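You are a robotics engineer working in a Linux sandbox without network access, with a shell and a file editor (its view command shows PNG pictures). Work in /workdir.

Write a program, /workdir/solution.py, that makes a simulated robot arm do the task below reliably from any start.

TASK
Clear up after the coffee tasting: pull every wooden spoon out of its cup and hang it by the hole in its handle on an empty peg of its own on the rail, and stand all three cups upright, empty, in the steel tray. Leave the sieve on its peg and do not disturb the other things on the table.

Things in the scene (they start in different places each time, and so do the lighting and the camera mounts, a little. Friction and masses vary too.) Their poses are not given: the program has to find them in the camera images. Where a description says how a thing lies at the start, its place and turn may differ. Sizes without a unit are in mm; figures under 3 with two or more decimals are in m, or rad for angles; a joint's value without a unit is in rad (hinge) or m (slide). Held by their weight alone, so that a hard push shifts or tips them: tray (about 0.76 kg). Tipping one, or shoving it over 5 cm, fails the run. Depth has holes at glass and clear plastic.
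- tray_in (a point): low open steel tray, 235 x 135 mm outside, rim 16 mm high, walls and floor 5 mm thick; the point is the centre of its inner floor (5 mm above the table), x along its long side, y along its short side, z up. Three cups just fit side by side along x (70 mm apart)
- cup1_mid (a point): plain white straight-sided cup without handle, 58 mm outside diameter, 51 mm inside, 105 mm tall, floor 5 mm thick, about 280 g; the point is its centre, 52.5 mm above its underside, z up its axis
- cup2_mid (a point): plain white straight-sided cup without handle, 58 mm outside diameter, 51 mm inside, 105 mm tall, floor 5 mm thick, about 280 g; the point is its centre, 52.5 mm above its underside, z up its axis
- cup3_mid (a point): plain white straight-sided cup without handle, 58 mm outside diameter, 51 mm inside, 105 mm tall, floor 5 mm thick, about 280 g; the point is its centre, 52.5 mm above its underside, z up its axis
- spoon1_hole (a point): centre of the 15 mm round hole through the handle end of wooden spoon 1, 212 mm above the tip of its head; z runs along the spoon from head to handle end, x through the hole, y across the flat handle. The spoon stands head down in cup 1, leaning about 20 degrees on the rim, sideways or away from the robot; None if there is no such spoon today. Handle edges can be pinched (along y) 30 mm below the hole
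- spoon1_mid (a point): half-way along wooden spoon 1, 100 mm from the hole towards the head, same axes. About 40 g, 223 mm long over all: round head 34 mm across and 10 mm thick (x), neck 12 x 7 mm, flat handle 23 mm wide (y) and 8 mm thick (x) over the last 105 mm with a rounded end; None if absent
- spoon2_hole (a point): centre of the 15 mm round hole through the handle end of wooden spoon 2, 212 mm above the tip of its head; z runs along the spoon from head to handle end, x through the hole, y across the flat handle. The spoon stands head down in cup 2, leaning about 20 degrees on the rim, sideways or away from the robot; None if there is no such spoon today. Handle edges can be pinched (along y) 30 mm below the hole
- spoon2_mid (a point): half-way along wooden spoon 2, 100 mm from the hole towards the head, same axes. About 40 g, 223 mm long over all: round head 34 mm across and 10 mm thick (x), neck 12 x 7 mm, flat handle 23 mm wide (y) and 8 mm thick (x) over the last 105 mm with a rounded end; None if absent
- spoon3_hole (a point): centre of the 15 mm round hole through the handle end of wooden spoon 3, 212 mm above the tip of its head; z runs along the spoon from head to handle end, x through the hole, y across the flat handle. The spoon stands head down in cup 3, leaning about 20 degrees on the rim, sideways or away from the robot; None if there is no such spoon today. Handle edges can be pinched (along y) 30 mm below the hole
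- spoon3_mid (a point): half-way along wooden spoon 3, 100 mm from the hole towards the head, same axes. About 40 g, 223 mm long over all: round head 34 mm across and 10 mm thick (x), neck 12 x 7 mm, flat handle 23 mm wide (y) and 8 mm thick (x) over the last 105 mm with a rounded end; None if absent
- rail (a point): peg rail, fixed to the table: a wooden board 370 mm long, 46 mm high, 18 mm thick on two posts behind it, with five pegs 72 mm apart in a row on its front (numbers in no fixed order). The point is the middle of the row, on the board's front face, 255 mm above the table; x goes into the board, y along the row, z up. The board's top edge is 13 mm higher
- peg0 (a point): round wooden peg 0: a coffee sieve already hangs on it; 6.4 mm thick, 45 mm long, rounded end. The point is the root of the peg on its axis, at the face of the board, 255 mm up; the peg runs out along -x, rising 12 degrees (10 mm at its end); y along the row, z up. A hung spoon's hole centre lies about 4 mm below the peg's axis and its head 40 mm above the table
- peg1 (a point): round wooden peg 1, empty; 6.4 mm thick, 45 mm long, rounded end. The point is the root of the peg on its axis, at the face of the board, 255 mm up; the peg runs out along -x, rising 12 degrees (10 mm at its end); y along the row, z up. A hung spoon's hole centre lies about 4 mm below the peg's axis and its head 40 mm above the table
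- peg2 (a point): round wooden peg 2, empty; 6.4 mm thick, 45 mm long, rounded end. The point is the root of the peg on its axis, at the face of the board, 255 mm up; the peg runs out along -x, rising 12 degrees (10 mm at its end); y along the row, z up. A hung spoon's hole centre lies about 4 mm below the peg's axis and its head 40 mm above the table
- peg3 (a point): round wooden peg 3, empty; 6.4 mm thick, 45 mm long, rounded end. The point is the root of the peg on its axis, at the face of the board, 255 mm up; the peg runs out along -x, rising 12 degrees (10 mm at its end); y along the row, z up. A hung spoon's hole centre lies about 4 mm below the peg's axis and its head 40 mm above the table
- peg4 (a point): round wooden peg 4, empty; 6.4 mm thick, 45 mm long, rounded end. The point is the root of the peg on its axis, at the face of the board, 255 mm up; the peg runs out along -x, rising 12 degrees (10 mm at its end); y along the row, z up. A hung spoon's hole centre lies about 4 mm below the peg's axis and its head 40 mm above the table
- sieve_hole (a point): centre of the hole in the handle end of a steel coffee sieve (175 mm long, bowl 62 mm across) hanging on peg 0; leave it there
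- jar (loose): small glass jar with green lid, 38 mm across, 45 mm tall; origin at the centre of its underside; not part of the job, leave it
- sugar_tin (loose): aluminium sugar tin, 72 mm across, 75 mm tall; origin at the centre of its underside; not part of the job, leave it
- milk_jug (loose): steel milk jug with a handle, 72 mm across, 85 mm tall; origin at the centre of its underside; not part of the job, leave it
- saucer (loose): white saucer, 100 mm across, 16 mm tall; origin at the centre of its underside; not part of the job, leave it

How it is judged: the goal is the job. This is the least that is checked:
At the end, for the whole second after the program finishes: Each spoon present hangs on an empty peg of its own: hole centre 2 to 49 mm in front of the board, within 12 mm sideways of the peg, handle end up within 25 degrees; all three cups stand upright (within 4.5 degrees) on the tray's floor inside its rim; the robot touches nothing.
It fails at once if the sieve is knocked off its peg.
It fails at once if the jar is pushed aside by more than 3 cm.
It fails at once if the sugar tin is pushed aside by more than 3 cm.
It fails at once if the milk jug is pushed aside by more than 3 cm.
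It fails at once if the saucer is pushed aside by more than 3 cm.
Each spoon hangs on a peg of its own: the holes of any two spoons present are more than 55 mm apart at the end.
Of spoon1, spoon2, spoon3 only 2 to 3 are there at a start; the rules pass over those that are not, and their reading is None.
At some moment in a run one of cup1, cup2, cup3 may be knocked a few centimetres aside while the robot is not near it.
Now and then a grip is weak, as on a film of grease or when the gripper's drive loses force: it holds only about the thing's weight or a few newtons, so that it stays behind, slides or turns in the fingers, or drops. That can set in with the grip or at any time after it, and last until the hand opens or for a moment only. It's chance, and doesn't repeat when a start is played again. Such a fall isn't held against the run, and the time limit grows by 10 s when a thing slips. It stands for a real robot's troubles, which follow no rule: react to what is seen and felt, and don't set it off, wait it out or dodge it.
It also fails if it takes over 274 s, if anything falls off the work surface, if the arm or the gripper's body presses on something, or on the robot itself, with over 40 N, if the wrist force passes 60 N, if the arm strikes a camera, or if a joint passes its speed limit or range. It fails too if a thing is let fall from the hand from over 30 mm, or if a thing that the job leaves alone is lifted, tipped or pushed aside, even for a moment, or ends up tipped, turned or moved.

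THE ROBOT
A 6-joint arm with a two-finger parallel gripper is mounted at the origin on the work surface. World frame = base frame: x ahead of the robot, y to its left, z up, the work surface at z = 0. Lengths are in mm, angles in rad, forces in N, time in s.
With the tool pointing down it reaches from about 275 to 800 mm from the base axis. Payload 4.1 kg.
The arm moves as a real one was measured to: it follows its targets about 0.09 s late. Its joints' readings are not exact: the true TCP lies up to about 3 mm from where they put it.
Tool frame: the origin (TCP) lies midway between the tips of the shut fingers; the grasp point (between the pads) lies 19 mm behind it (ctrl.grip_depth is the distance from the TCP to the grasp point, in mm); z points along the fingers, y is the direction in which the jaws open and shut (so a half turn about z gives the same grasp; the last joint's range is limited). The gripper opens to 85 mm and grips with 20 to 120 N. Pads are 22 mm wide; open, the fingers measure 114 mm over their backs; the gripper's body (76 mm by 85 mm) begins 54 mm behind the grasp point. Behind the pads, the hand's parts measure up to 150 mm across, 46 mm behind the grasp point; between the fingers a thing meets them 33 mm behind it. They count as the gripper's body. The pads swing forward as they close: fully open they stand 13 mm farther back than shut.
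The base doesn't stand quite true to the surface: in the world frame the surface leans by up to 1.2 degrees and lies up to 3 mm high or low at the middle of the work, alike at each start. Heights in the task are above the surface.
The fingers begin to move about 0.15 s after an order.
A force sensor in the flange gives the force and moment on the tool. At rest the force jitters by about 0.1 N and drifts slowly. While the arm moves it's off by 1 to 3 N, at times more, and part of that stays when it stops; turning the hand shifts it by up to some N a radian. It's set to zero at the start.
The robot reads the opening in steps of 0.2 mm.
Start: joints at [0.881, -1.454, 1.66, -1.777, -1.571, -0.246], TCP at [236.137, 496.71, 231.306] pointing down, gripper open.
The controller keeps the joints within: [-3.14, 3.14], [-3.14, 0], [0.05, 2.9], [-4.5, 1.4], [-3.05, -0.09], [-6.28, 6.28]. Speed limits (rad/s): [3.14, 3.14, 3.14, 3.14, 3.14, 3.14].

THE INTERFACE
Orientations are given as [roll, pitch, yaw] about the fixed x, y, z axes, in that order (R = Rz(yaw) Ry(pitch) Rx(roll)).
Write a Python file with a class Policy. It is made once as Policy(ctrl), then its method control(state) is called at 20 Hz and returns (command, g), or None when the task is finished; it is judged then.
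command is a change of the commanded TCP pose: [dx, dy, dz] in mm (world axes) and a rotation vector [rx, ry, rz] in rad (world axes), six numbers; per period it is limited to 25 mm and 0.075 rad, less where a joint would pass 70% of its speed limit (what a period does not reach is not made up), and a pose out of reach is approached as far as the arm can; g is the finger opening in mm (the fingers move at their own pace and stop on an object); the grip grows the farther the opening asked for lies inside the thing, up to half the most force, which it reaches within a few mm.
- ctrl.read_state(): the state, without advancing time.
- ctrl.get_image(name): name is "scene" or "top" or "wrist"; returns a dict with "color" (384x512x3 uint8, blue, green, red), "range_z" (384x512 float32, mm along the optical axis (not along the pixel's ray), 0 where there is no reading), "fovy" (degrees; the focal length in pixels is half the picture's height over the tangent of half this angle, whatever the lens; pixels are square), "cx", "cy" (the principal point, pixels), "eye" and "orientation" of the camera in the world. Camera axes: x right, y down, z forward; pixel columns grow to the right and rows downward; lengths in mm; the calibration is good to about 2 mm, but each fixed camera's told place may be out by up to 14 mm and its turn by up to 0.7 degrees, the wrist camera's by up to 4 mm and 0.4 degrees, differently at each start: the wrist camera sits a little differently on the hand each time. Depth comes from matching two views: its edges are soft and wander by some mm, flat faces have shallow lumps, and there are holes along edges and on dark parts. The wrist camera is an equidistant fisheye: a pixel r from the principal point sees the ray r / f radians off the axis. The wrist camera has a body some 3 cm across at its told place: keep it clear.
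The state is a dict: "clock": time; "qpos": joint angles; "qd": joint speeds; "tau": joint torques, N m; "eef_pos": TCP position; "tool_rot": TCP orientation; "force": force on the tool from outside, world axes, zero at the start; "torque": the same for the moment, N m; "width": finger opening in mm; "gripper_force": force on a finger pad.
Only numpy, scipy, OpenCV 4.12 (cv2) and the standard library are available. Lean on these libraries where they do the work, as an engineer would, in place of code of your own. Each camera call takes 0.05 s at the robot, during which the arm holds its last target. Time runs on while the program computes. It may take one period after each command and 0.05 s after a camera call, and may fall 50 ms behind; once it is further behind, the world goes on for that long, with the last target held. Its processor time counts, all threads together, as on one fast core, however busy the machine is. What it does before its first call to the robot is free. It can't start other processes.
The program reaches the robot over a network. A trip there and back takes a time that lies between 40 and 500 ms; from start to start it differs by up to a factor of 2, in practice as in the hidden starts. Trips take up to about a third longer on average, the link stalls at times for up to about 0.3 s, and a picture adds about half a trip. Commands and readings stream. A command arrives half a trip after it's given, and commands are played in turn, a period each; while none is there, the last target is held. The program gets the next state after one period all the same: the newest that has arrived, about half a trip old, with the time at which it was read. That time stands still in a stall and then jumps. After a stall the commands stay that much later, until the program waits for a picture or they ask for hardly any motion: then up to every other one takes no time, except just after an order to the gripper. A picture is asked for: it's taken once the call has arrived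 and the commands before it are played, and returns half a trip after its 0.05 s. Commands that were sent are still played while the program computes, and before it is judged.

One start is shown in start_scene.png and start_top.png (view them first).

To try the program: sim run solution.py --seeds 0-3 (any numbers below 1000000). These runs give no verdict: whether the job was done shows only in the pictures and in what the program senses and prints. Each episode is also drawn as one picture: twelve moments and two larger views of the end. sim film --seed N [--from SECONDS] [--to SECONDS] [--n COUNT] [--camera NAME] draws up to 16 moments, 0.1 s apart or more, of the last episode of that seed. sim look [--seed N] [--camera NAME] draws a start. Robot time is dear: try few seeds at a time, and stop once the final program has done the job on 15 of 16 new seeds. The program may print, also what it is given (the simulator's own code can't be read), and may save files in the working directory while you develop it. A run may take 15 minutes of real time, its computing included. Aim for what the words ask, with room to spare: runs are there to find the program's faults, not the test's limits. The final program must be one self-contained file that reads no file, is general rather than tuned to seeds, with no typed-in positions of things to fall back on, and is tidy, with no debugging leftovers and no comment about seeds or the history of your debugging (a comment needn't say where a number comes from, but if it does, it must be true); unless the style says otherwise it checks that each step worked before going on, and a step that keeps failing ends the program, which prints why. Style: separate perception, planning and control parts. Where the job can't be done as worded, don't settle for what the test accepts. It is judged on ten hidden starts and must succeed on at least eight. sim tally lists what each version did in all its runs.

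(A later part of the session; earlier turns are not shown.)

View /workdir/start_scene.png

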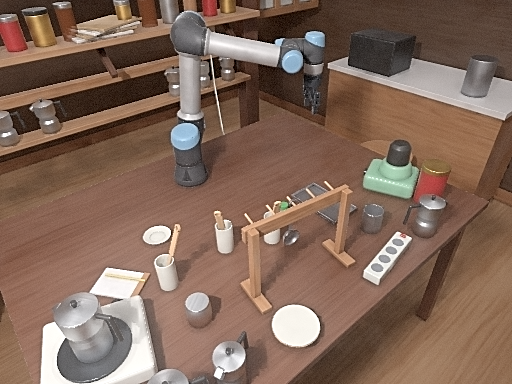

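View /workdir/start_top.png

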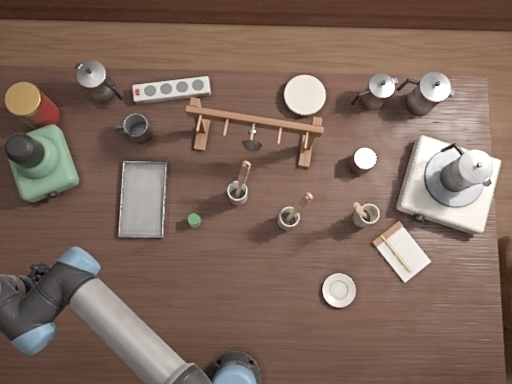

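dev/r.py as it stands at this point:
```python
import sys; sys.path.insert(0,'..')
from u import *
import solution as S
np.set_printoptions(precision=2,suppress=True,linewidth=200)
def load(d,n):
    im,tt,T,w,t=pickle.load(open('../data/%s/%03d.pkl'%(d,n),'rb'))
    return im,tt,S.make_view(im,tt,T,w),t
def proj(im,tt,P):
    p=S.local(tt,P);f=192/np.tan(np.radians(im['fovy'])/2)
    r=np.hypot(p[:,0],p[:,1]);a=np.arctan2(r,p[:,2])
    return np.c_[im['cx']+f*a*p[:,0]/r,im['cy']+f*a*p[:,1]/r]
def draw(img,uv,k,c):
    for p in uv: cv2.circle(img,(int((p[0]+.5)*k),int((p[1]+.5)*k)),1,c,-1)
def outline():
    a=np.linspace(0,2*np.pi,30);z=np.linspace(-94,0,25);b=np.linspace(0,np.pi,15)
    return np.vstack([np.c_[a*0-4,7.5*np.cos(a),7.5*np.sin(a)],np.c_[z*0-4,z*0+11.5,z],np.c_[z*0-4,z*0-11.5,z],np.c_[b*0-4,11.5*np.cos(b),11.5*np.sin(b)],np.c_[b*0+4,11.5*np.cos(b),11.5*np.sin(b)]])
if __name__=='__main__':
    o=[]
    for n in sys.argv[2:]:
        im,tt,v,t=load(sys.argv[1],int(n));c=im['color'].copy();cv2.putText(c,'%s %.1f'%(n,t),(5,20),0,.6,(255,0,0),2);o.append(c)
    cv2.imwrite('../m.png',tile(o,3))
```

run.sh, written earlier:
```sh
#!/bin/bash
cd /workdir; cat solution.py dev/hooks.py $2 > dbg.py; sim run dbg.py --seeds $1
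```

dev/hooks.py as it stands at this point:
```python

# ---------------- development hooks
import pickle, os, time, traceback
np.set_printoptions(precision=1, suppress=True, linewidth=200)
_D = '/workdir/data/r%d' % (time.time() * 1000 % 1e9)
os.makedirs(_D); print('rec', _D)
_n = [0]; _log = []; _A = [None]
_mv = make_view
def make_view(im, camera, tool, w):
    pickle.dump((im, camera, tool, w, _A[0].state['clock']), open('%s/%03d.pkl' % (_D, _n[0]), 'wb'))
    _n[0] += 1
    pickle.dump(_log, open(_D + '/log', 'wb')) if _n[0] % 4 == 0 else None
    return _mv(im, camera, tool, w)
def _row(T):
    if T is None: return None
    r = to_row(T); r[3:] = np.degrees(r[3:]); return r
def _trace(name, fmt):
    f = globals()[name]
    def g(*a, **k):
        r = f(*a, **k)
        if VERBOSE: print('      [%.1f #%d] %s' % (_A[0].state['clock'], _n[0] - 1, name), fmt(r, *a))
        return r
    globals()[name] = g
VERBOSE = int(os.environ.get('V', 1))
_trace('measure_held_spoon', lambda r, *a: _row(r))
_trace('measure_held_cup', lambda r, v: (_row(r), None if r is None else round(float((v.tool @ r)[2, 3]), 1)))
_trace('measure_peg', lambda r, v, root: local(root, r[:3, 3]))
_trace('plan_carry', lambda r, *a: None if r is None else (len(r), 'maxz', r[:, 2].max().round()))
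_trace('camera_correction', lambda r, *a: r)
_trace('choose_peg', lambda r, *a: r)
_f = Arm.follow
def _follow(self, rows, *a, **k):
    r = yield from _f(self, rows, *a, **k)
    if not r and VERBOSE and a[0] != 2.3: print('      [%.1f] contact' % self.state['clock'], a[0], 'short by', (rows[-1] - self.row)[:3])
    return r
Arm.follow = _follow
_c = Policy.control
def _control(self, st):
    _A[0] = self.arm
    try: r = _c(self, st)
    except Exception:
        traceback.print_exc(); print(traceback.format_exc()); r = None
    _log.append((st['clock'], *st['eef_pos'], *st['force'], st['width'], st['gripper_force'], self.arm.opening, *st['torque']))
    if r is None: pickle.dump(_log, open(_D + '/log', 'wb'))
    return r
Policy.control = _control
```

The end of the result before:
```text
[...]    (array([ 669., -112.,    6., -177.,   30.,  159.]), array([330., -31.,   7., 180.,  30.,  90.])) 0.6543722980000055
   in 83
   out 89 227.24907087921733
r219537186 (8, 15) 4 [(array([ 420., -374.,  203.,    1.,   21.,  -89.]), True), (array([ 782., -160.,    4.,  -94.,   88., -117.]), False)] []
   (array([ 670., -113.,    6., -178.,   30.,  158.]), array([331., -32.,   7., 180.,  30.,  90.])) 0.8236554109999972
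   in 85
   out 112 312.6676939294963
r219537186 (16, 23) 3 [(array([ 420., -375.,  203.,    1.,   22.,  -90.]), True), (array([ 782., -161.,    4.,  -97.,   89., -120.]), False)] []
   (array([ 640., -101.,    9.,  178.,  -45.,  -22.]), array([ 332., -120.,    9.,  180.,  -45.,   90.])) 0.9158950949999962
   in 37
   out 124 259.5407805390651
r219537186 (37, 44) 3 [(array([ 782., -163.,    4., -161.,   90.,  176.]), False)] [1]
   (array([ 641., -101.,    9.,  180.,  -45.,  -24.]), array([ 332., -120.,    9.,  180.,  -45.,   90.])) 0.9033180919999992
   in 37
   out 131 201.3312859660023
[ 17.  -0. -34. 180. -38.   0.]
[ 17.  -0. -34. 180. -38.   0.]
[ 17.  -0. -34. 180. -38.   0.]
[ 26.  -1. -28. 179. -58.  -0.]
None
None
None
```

```bash
cd /workdir; sed -i 's/    if r is None: pickle.dump(_log/    if r is None or len(_log) % 100 == 0: pickle.dump(_log/' dev/hooks.py; sed -i "s/^_trace('choose_peg'.*/_trace('plan_fetch', lambda r, *a: r and [_row(x) for x in r])/" dev/hooks.py; time dev/run.sh 6-9 dev/inj1.py | grep -v "measure_held_cup\|plan_carry\|measure_peg"
```

```text
seed 6: ran (148.88 s, 2.27 s of it while the program computed)
  peaks (forces smoothed over 0.04 s; joint_speed as a share of its limit): {'wrist_N': 15.55, 'joint_speed': 0.55}
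  printed:
    rec /workdir/data/r220091536
          [2.9 #-1] camera_correction [-0.5 -3.4  0. ]
       7.7 s  survey: 0 of 3 cups in the tray, 0 of 3 spoons hung, 0 things fallen
          [13.3 #5] measure_held_spoon [ 26.   -0.7 -27.1 179.4 -58.6  -0. ]
    INJECT drop 1 14.8333 [600.  -87.  286.5]
          [15.4 #6] measure_held_spoon None
          [15.4 #7] measure_held_spoon None
          [17.8 #8] measure_held_spoon None
      19.6 s  hang spoon failed: the spoon is not seen in the fingers
      26.6 s  survey: 0 of 3 cups in the tray, 0 of 3 spoons hung, 1 things fallen
          [26.6 #12] plan_fetch [array([ 633.1, -108.8,    8.7,  179.3,  -44.8,  -43.2]), array([ 343.9, -135.5,    9.4,  180. ,  -45. ,   60. ])]
      47.4 s  fallen spoon laid in the open
          [56.4 #15] measure_held_spoon [ 25.3  -0.8 -14.9 179.4 -63.6  -0. ]
          [58.9 #16] measure_held_spoon [ 25.3  -0.7 -14.6 179.5 -64.3  -0. ]
          [60.8 #17] measure_held_spoon [ 25.2  -0.8 -14.6 179.5 -64.4  -0. ]
      63.1 s  spoon hung, 8 mm in front of the board
          [69.3 #20] measure_held_spoon [ 26.1  -0.9 -27.5 179.5 -58.6  -0. ]
          [71.8 #21] measure_held_spoon [ 25.9  -1.  -27.3 179.5 -58.7  -0. ]
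          [73.5 #22] measure_held_spoon [ 26.   -1.2 -27.4 179.4 -58.7  -0. ]
      75.8 s  spoon hung, 7 mm in front of the board
          [81.5 #25] measure_held_spoon [ 25.8  -0.8 -27.2 179.5 -58.6  -0. ]
          [83.8 #26] measure_held_spoon [ 25.5  -0.7 -27.  179.4 -58.7  -0. ]
          [85.6 #27] measure_held_spoon [ 25.9  -0.6 -27.1 178.1 -59.3  -0.2]
      88.0 s  spoon hung, 7 mm in front of the board
     104.0 s  cup placed, 1.8 mm from the middle of its place
     123.1 s  cup placed, 0.6 mm from the middle of its place
     140.2 s  cup placed, 0.9 mm from the middle of its place
     147.2 s  survey: 3 of 3 cups in the tray, 3 of 3 spoons hung, 0 things fallen
     147.2 s  done: the spoons hang on the rail and the cups stand in the tray
seed 7: ran (47.75 s, 1.22 s of it while the program computed)
  peaks (forces smoothed over 0.04 s; joint_speed as a share of its limit): {'wrist_N': 17.12, 'joint_speed': 0.55}
  printed:
    Traceback (most recent call last):
      File "/workdir/dbg.py", line 1723, in _control
        try: r = _c(self, st)
                 ~~^^^^^^^^^^
      File "/workdir/dbg.py", line 1683, in control
        return next(self.commands, None)
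      File "/workdir/dbg.py", line 1352, in run
        yield from action(*arguments)
      File "/workdir/dbg.py", line 1554, in fetch_spoon
        yield from self.transit(shifted(place, FETCH_LIFT * UP), spoon_spheres(held), [spoon], FETCH_SPEED)
      File "/workdir/dbg.py", line 1389, in transit
        if not (yield from arm.follow(planned(rows, "no clear way for the arm"))):
                ^^^^^^^^^^^^^^^^^^^^^^^^^^^^^^^^^^^^^^^^^^^^^^^^^^^^^^^^^^^^^^^^
      File "/workdir/dbg.py", line 1717, in _follow
        if not r and VERBOSE and a[0] != 2.3: print('      [%.1f] contact' % self.state['clock'], a[0], 'short by', (rows[-1] - self.row)[:3])
                                 ~^^^
    IndexError: tuple index out of range
    rec /workdir/data/r220091537
          [2.9 #-1] camera_correction [-0.6 -1.   0. ]
       7.9 s  survey: 0 of 3 cups in the tray, 0 of 2 spoons hung, 0 things fallen
          [14.1 #5] measure_held_spoon [ 26.3  -0.4 -27.1 179.5 -58.9  -0. ]
          [16.3 #6] measure_held_spoon [ 26.2  -0.5 -27.  179.5 -58.9  -0. ]
    INJECT drop 3 16.625 [606.6 -95.7 231.2]
          [18.2 #7] measure_held_spoon None
      20.0 s  hang spoon failed: the spoon slipped out of the fingers
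      27.8 s  survey: 0 of 3 cups in the tray, 0 of 2 spoons hung, 1 things fallen
          [27.8 #11] plan_fetch [array([ 684.1,  -99. ,    8.8, -178.9,   45. ,  166.2]), array([ 408.9,   97.1,    9.6, -180. ,   45. , -120. ])]
    Traceback (most recent call last):
      File "/workdir/dbg.py", line 1723, in _control
        try: r = _c(self, st)
                 ~~^^^^^^^^^^
      File "/workdir/dbg.py", line 1683, in control
        return next(self.commands, None)
      File "/workdir/dbg.py", line 1352, in run
        yield from action(*arguments)
      File "/workdir/dbg.py", line 1554, in fetch_spoon
        yield from self.transit(shifted(place, FETCH_LIFT * UP), spoon_spheres(held), [spoon], FETCH_SPEED)
      File "/workdir/dbg.py", line 1389, in transit
        if not (yield from arm.follow(planned(rows, "no clear way for the arm"))):
                ^^^^^^^^^^^^^^^^^^^^^^^^^^^^^^^^^^^^^^^^^^^^^^^^^^^^^^^^^^^^^^^^
      File "/workdir/dbg.py", line 1717, in _follow
        if not r and VERBOSE and a[0] != 2.3: print('      [%.1f] contact' % self.state['clock'], a[0], 'short by', (rows[-1] - self.row)[:3])
                                 ~^^^
    IndexError: tuple index out of range
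seed 8: ran (208.18 s, 3.92 s of it while the program computed)
  peaks (forces smoothed over 0.04 s; joint_speed as a share of its limit): {'wrist_N': 21.99, 'joint_speed': 0.54}
  printed:
    rec /workdir/data/r220091741
          [2.9 #-1] camera_correction [ 1.1 -1.   0. ]
       7.9 s  survey: 0 of 3 cups in the tray, 0 of 3 spoons hung, 0 things fallen
          [14.2 #5] measure_held_spoon [ 25.6  -0.6 -27.4 179.5 -58.9  -0. ]
    INJECT drop 0 15.125 [487.8 102.5 330.3]
      18.8 s  hang spoon failed: the spoon slipped out of the fingers
      26.0 s  survey: 0 of 3 cups in the tray, 0 of 3 spoons hung, 1 things fallen
          [26.0 #10] plan_fetch [array([ 625.4,  125.4,    6.5, -177.1,   29.8,  168. ]), array([347. ,  90.6,   7.4, 180. ,  30. ,  90. ])]
      48.3 s  fallen spoon laid in the open
          [59.0] contact 9 short by [ 0.  0. 70.]
      61.1 s  hang spoon failed: the spoon is stuck
      69.5 s  survey: 0 of 3 cups in the tray, 0 of 3 spoons hung, 1 things fallen
          [78.5] contact 14.0 short by [0.  0.  2.3]
      78.5 s  hang spoon failed: unexpected contact
      86.9 s  survey: 0 of 3 cups in the tray, 0 of 3 spoons hung, 1 things fallen
          [94.9] contact 14.0 short by [0.  0.  2.4]
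      94.9 s  hang spoon failed: unexpected contact
     103.4 s  survey: 0 of 3 cups in the tray, 0 of 3 spoons hung, 1 things fallen
          [113.3 #28] measure_held_spoon [ 25.9  -0.4 -14.  179.6 -64.   -0. ]
          [117.8 #29] measure_held_spoon [ 25.7  -0.5 -13.9 179.6 -64.2  -0. ]
          [119.9 #30] measure_held_spoon [ 25.9  -0.6 -14.  179.6 -64.2  -0. ]
     122.4 s  spoon hung, 6 mm in front of the board
          [128.4 #33] measure_held_spoon [ 25.7  -0.3 -27.6 179.5 -58.6  -0. ]
          [132.3 #34] measure_held_spoon [ 25.6  -0.3 -27.5 179.5 -58.6  -0. ]
          [134.2 #35] measure_held_spoon [ 25.7  -0.2 -27.5 179.5 -58.7  -0. ]
     136.6 s  spoon hung, 7 mm in front of the board
          [143.0 #38] measure_held_spoon [ 25.5  -0.7 -27.5 179.5 -58.6  -0. ]
          [145.8 #39] measure_held_spoon [ 25.5  -0.9 -27.3 179.5 -58.8  -0. ]
          [147.7 #40] measure_held_spoon [ 25.5  -1.  -27.5 179.5 -58.6  -0. ]
     150.4 s  spoon hung, 7 mm in front of the board
     165.2 s  cup placed, 1.2 mm from the middle of its place
     182.3 s  cup placed, 1.0 mm from the middle of its place
     199.3 s  cup placed, 1.0 mm from the middle of its place
     206.5 s  survey: 3 of 3 cups in the tray, 3 of 3 spoons hung, 0 things fallen
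     206.5 s  done: the spoons hang on the rail and the cups stand in the tray
seed 9: stopped at 35.06 s: the arm or the gripper's body pressed on something with over 40 N (arm wrist1 on rail_c0) (35.06 s, 1.34 s of it while the program computed)
  peaks (forces smoothed over 0.04 s; joint_speed as a share of its limit): {'wrist_N': 1.7, 'joint_speed': 0.67}
  printed:
    rec /workdir/data/r220091689
          [2.7 #-1] camera_correction [-0.1 -4.1  0. ]
       7.6 s  survey: 0 of 3 cups in the tray, 0 of 3 spoons hung, 0 things fallen
          [14.1 #5] measure_held_spoon [ 25.6  -0.8 -27.6 179.5 -59.   -0. ]
          [15.9 #6] measure_held_spoon [ 25.6  -0.8 -27.5 179.4 -59.   -0. ]
    INJECT drop 2 16.1083 [ 654.1 -197.4  228.6]
          [16.5 #7] measure_held_spoon None
          [16.5 #8] measure_held_spoon None
          [19.5 #9] measure_held_spoon None
      21.4 s  hang spoon failed: the spoon is not seen in the fingers
      29.6 s  survey: 0 of 3 cups in the tray, 0 of 3 spoons hung, 1 things fallen
          [29.6 #13] plan_fetch [array([ 792.1, -285.2,    1. , -177.6,    0.1,  -19.1]), array([ 592.4, -196.9,    2. , -180. ,    0. , -150. ])]
seed 6 drawn, picture: /workdir/pics/film_18_6.png
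seed 7 drawn, picture: /workdir/pics/film_18_7.png
seed 8 drawn, picture: /workdir/pics/film_18_8.png
seed 9 drawn, picture: /workdir/pics/film_18_9.png
4 run

real	9m6.997s
user	0m0.050s
sys	0m0.008s
```

```bash
cd /workdir; wc -l solution.py; grep -n "^def \|^class \|^    def " solution.py | awk '{print $2,$3}' | sed 's/(.*//' | sort | uniq -d; sim film --seed 7 --from 36 --to 47.5 --n 12 --camera scene; cd dev; python3 - <<'E'
from r import *
L=np.array(pickle.load(open('../data/r220091741/log','rb')))
print(L[(L[:,0]>55.3)&(L[:,0]<59)][::2,:10])
L=np.array(pickle.load(open('../data/r220091537/log','rb')))
print(L[(L[:,0]>38)][::5,:10])
E
```

View /workdir/pics/film_18_9.png

```text
1683 solution.py
def __init__
def options
def room
picture: /workdir/pics/part_1_7.png
[[ 55.31 347.22  -1.3    7.61   3.23   6.99   2.04  47.94   0.    48.  ]
 [ 55.42 347.21  -1.28   7.14   2.74   6.87   2.1   47.94   0.    48.  ]
 [ 55.52 347.21  -1.28   6.73   2.95   6.56   2.04  47.94   0.    48.  ]
 [ 55.62 347.21  -1.28   6.3    3.02   6.32   2.1   47.94   0.    48.  ]
 [ 55.73 347.21  -1.28   5.88   2.94   6.97   1.75  47.94   0.    48.  ]
 [ 55.82 347.21  -1.27   5.52   3.     7.04   2.02  47.94   0.    48.  ]
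 [ 55.92 347.2   -1.26   5.09   3.     6.69   1.91  47.94   0.    48.  ]
 [ 56.02 347.2   -1.25   4.72   3.23   6.96   2.21  47.94   0.    48.  ]
 [ 56.12 347.2   -1.24   4.25   3.44   6.77   2.25  47.94   0.    48.  ]
 [ 56.22 347.18  -1.23   3.89   3.56   6.58   1.93  47.94   0.    48.  ]
 [ 56.33 347.18  -1.23   3.43   3.49   6.68   2.28  47.94   0.    48.  ]
 [ 56.38 347.18  -1.22   3.23   3.1    6.94   2.11  47.94   0.    48.  ]
 [ 56.38 347.18  -1.22   3.23   3.1    6.94   2.11  47.94   0.    48.  ]
 [ 56.62 347.17  -1.21   2.45   3.17   6.87   2.06  47.94   0.    48.  ]
 [ 56.73 347.19  -1.23   2.32   3.24   6.88   1.45  47.94   0.    48.  ]
 [ 56.83 347.21  -1.23   1.96   3.3    6.46   3.66  47.94   0.84  48.  ]
 [ 56.92 347.31  -1.2    1.59   1.38   6.37  10.51  47.94   4.19  48.  ]
 [ 57.02 347.38  -1.23   1.41  -0.55   6.36  15.75  47.94   6.88  48.  ]
 [ 57.12 347.33  -1.23   1.59   0.81   6.77  10.51  47.94   4.19  48.  ]
 [ 57.23 347.31  -1.23   1.67   1.51   6.58   8.55  47.94   3.33  48.  ]
 [ 57.32 347.22  -1.19   1.95   2.79   6.62   3.51  47.94   0.91  48.  ]
 [ 57.42 347.19  -1.24   2.95   3.99   6.23   1.    47.94   0.    48.  ]
 [ 57.52 347.21  -1.26   3.74   3.7    6.     1.41  47.94   0.    14.  ]
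 [ 57.62 347.22  -1.25   3.9    3.74   6.16   1.32  47.94   0.    14.  ]
 [ 57.73 347.2   -1.24   3.91   3.46   6.42   1.45  47.94   0.    14.  ]
 [ 57.82 347.19  -1.23   3.91   3.62   6.28   1.15  40.97   0.    14.  ]
 [ 57.92 347.43  -1.29   4.     6.93   5.84   5.02  24.82   1.85  14.  ]
 [ 58.02 347.86  -1.44   4.27   6.53   6.44   9.6   20.74  58.39  14.  ]
 [ 58.12 347.87  -1.46   4.28   6.59   6.16   9.57  20.74  58.39  14.  ]
 [ 58.23 347.87  -1.47   4.27   6.57   6.38   9.24  20.74  58.39  14.  ]
 [ 58.33 347.81  -1.43   4.31   6.72   6.31   6.06  20.74  58.51  14.  ]
 [ 58.42 347.14  -1.25   5.73   2.67   7.01   0.39  20.57  58.68  14.  ]
 [ 58.52 347.07  -1.24  11.53   3.29   7.54   0.34  20.57  58.69  14.  ]
 [ 58.62 347.46  -1.59  18.04   2.55   7.27   1.04  20.57  58.69  14.  ]
 [ 58.73 347.54  -1.61  15.3    3.96   6.77   1.53  20.57  58.69  14.  ]
 [ 58.83 347.19  -1.3    7.73   3.79   7.07   0.23  20.57  58.69  14.  ]
 [ 58.91 347.08  -1.18   4.59   3.58   6.02   1.2   20.57  58.8   14.  ]]
[[  38.05  684.14  -99.04    7.93   -3.56    0.74   -1.85   47.94    0.     48.  ]
 [  38.3   684.13  -99.02    7.03   -3.7     1.39   -1.55   47.94    0.     48.  ]
 [  38.55  684.13  -99.01    6.15   -3.67    0.66   -1.68   47.94    0.     48.  ]
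 [  38.79  684.12  -99.      5.33   -3.02    0.85   -1.01   47.94    0.     48.  ]
 [  39.04  684.1   -99.      4.49   -2.8     0.71   -1.43   47.94    0.     48.  ]
 [  39.29  684.11  -98.97    3.49   -3.34    0.58   -1.26   47.94    0.     48.  ]
 [  39.55  684.09  -98.95    2.47   -3.57    0.91   -1.06   47.94    0.     48.  ]
 [  39.79  684.08  -98.92    1.49   -3.96    0.46   -0.35   47.94    0.43   48.  ]
 [  40.05  684.21  -98.94    1.39   -7.67    1.25    3.85   47.94    2.17   48.  ]
 [  40.3   684.1   -98.94    1.54   -4.27    0.5    -0.84   47.94    0.12   48.  ]
 [  40.54  684.12  -98.96    3.49   -3.94    0.4    -1.72   47.94    0.      3.  ]
 [  40.79  684.1   -98.95    3.54   -3.35    0.47   -1.74   43.35    0.      3.  ]
 [  41.04  684.18  -98.98    3.67   -3.37    0.34   -0.96    9.52   58.65    3.  ]
 [  41.3   684.16  -98.96    3.64   -3.37    0.49   -0.78    9.35   58.55    3.  ]
 [  41.53  684.02  -98.98    5.1    -4.6     0.68   -2.64    9.35   58.55    3.  ]
 [  41.8   684.22  -99.16   19.71   -3.28    0.28   -2.54    9.35   58.54    3.  ]
 [  42.05  684.37  -99.39   33.93   -3.46    0.55   -2.13    9.35   58.54    3.  ]
 [  42.36  684.35  -99.42   36.54   -3.81    0.1    -2.4     9.35   58.55    3.  ]
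 [  42.6   683.14  -99.88   38.01   -2.46    0.76   -2.71    9.35   58.55    3.  ]
 [  42.85  669.69 -107.36   57.66   -4.31    0.37   -2.24    9.35   58.53    3.  ]
 [  43.09  651.59 -117.49   84.21   -3.68    0.49   -1.4     9.35   58.53    3.  ]
 [  43.36  630.   -129.4   115.7    -4.24    0.7    -2.15    9.35   58.54    3.  ]
 [  43.6   617.21 -136.79  135.06   -4.4     0.33   -3.02    9.35   58.54    3.  ]
 [  43.86  612.52 -139.03  141.45   -4.2    -0.94   -1.34    9.35   58.54    3.  ]
 [  44.1   611.21 -138.89  142.59   -3.96   -0.7    -1.78    9.35   58.55    3.  ]
 [  44.36  605.85 -130.14  142.64   -4.21   -0.05   -1.58    9.35   58.59    3.  ]
 [  44.61  598.22 -117.48  143.22   -3.      0.98   -1.34    9.35   58.58    3.  ]
 [  44.86  590.8  -104.18  143.77   -0.61    7.79   -1.6     9.35   64.34    3.  ]
 [  45.09  583.95  -91.55  144.17    1.56   15.23   -1.8     9.35   87.15    3.  ]
 [  45.35  575.57  -80.32  145.02   -1.55    2.23   -1.71    8.84   72.25    3.  ]
 [  45.59  574.79  -77.95  145.6    -1.17    0.3    -2.32    8.84   72.21    3.  ]
 [  45.85  581.84  -90.68  144.48   -2.13    1.31   -1.55    8.84   72.23    3.  ]
 [  46.1   586.22  -99.73  143.89  -13.1     4.69   -1.56    8.84   76.02    3.  ]
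 [  46.34  586.48  -99.47  143.99  -12.02    3.29   -1.94    8.84   76.18    3.  ]]
```

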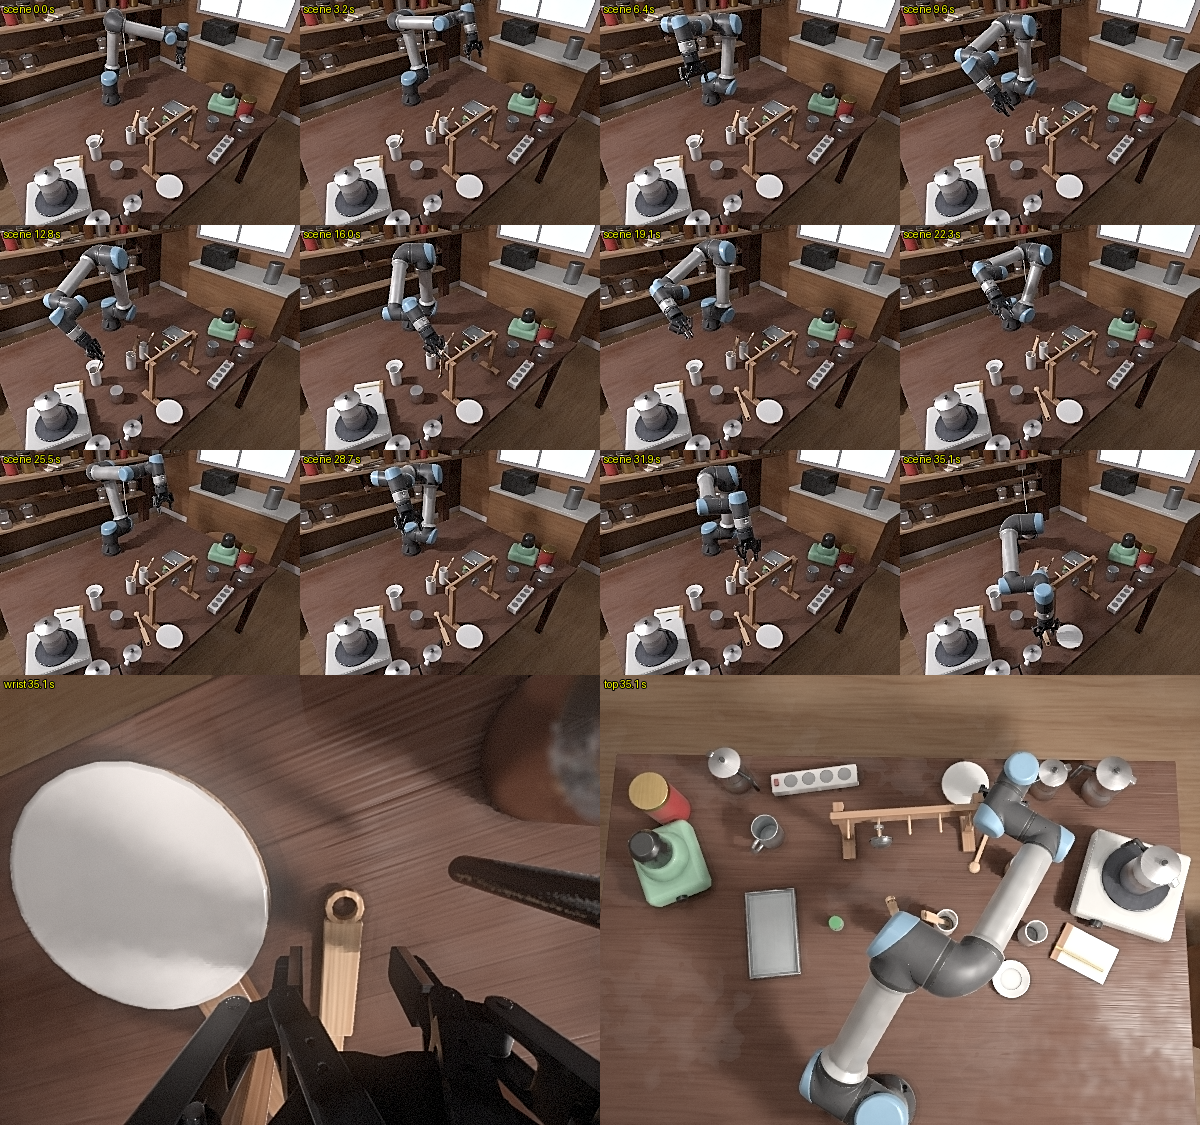

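View /workdir/pics/part_1_7.png

```bash
cd /workdir; wc solution.py dev/v1_solution.py; grep -n "^def \|^class \|^# ==" solution.py | cut -c1-60 | column -c 200
```

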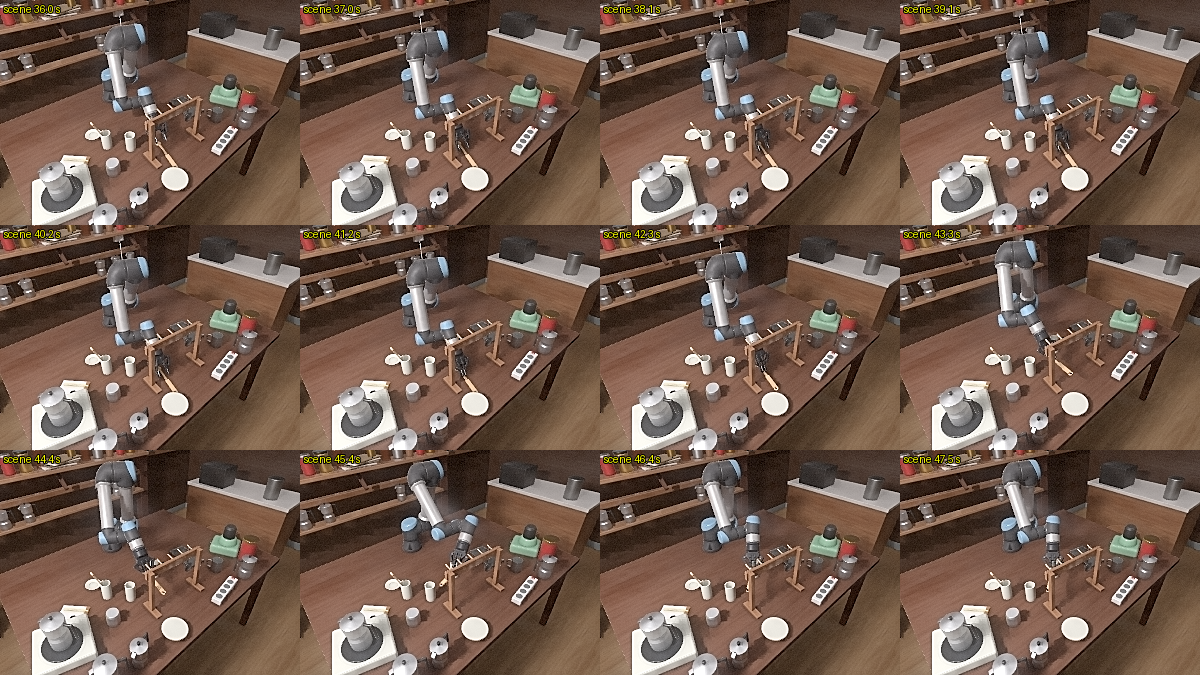

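```text
  1683   9170  77103 solution.py
  1154   5802  49356 dev/v1_solution.py
  2837  14972 126459 total
bash: column: command not found
```

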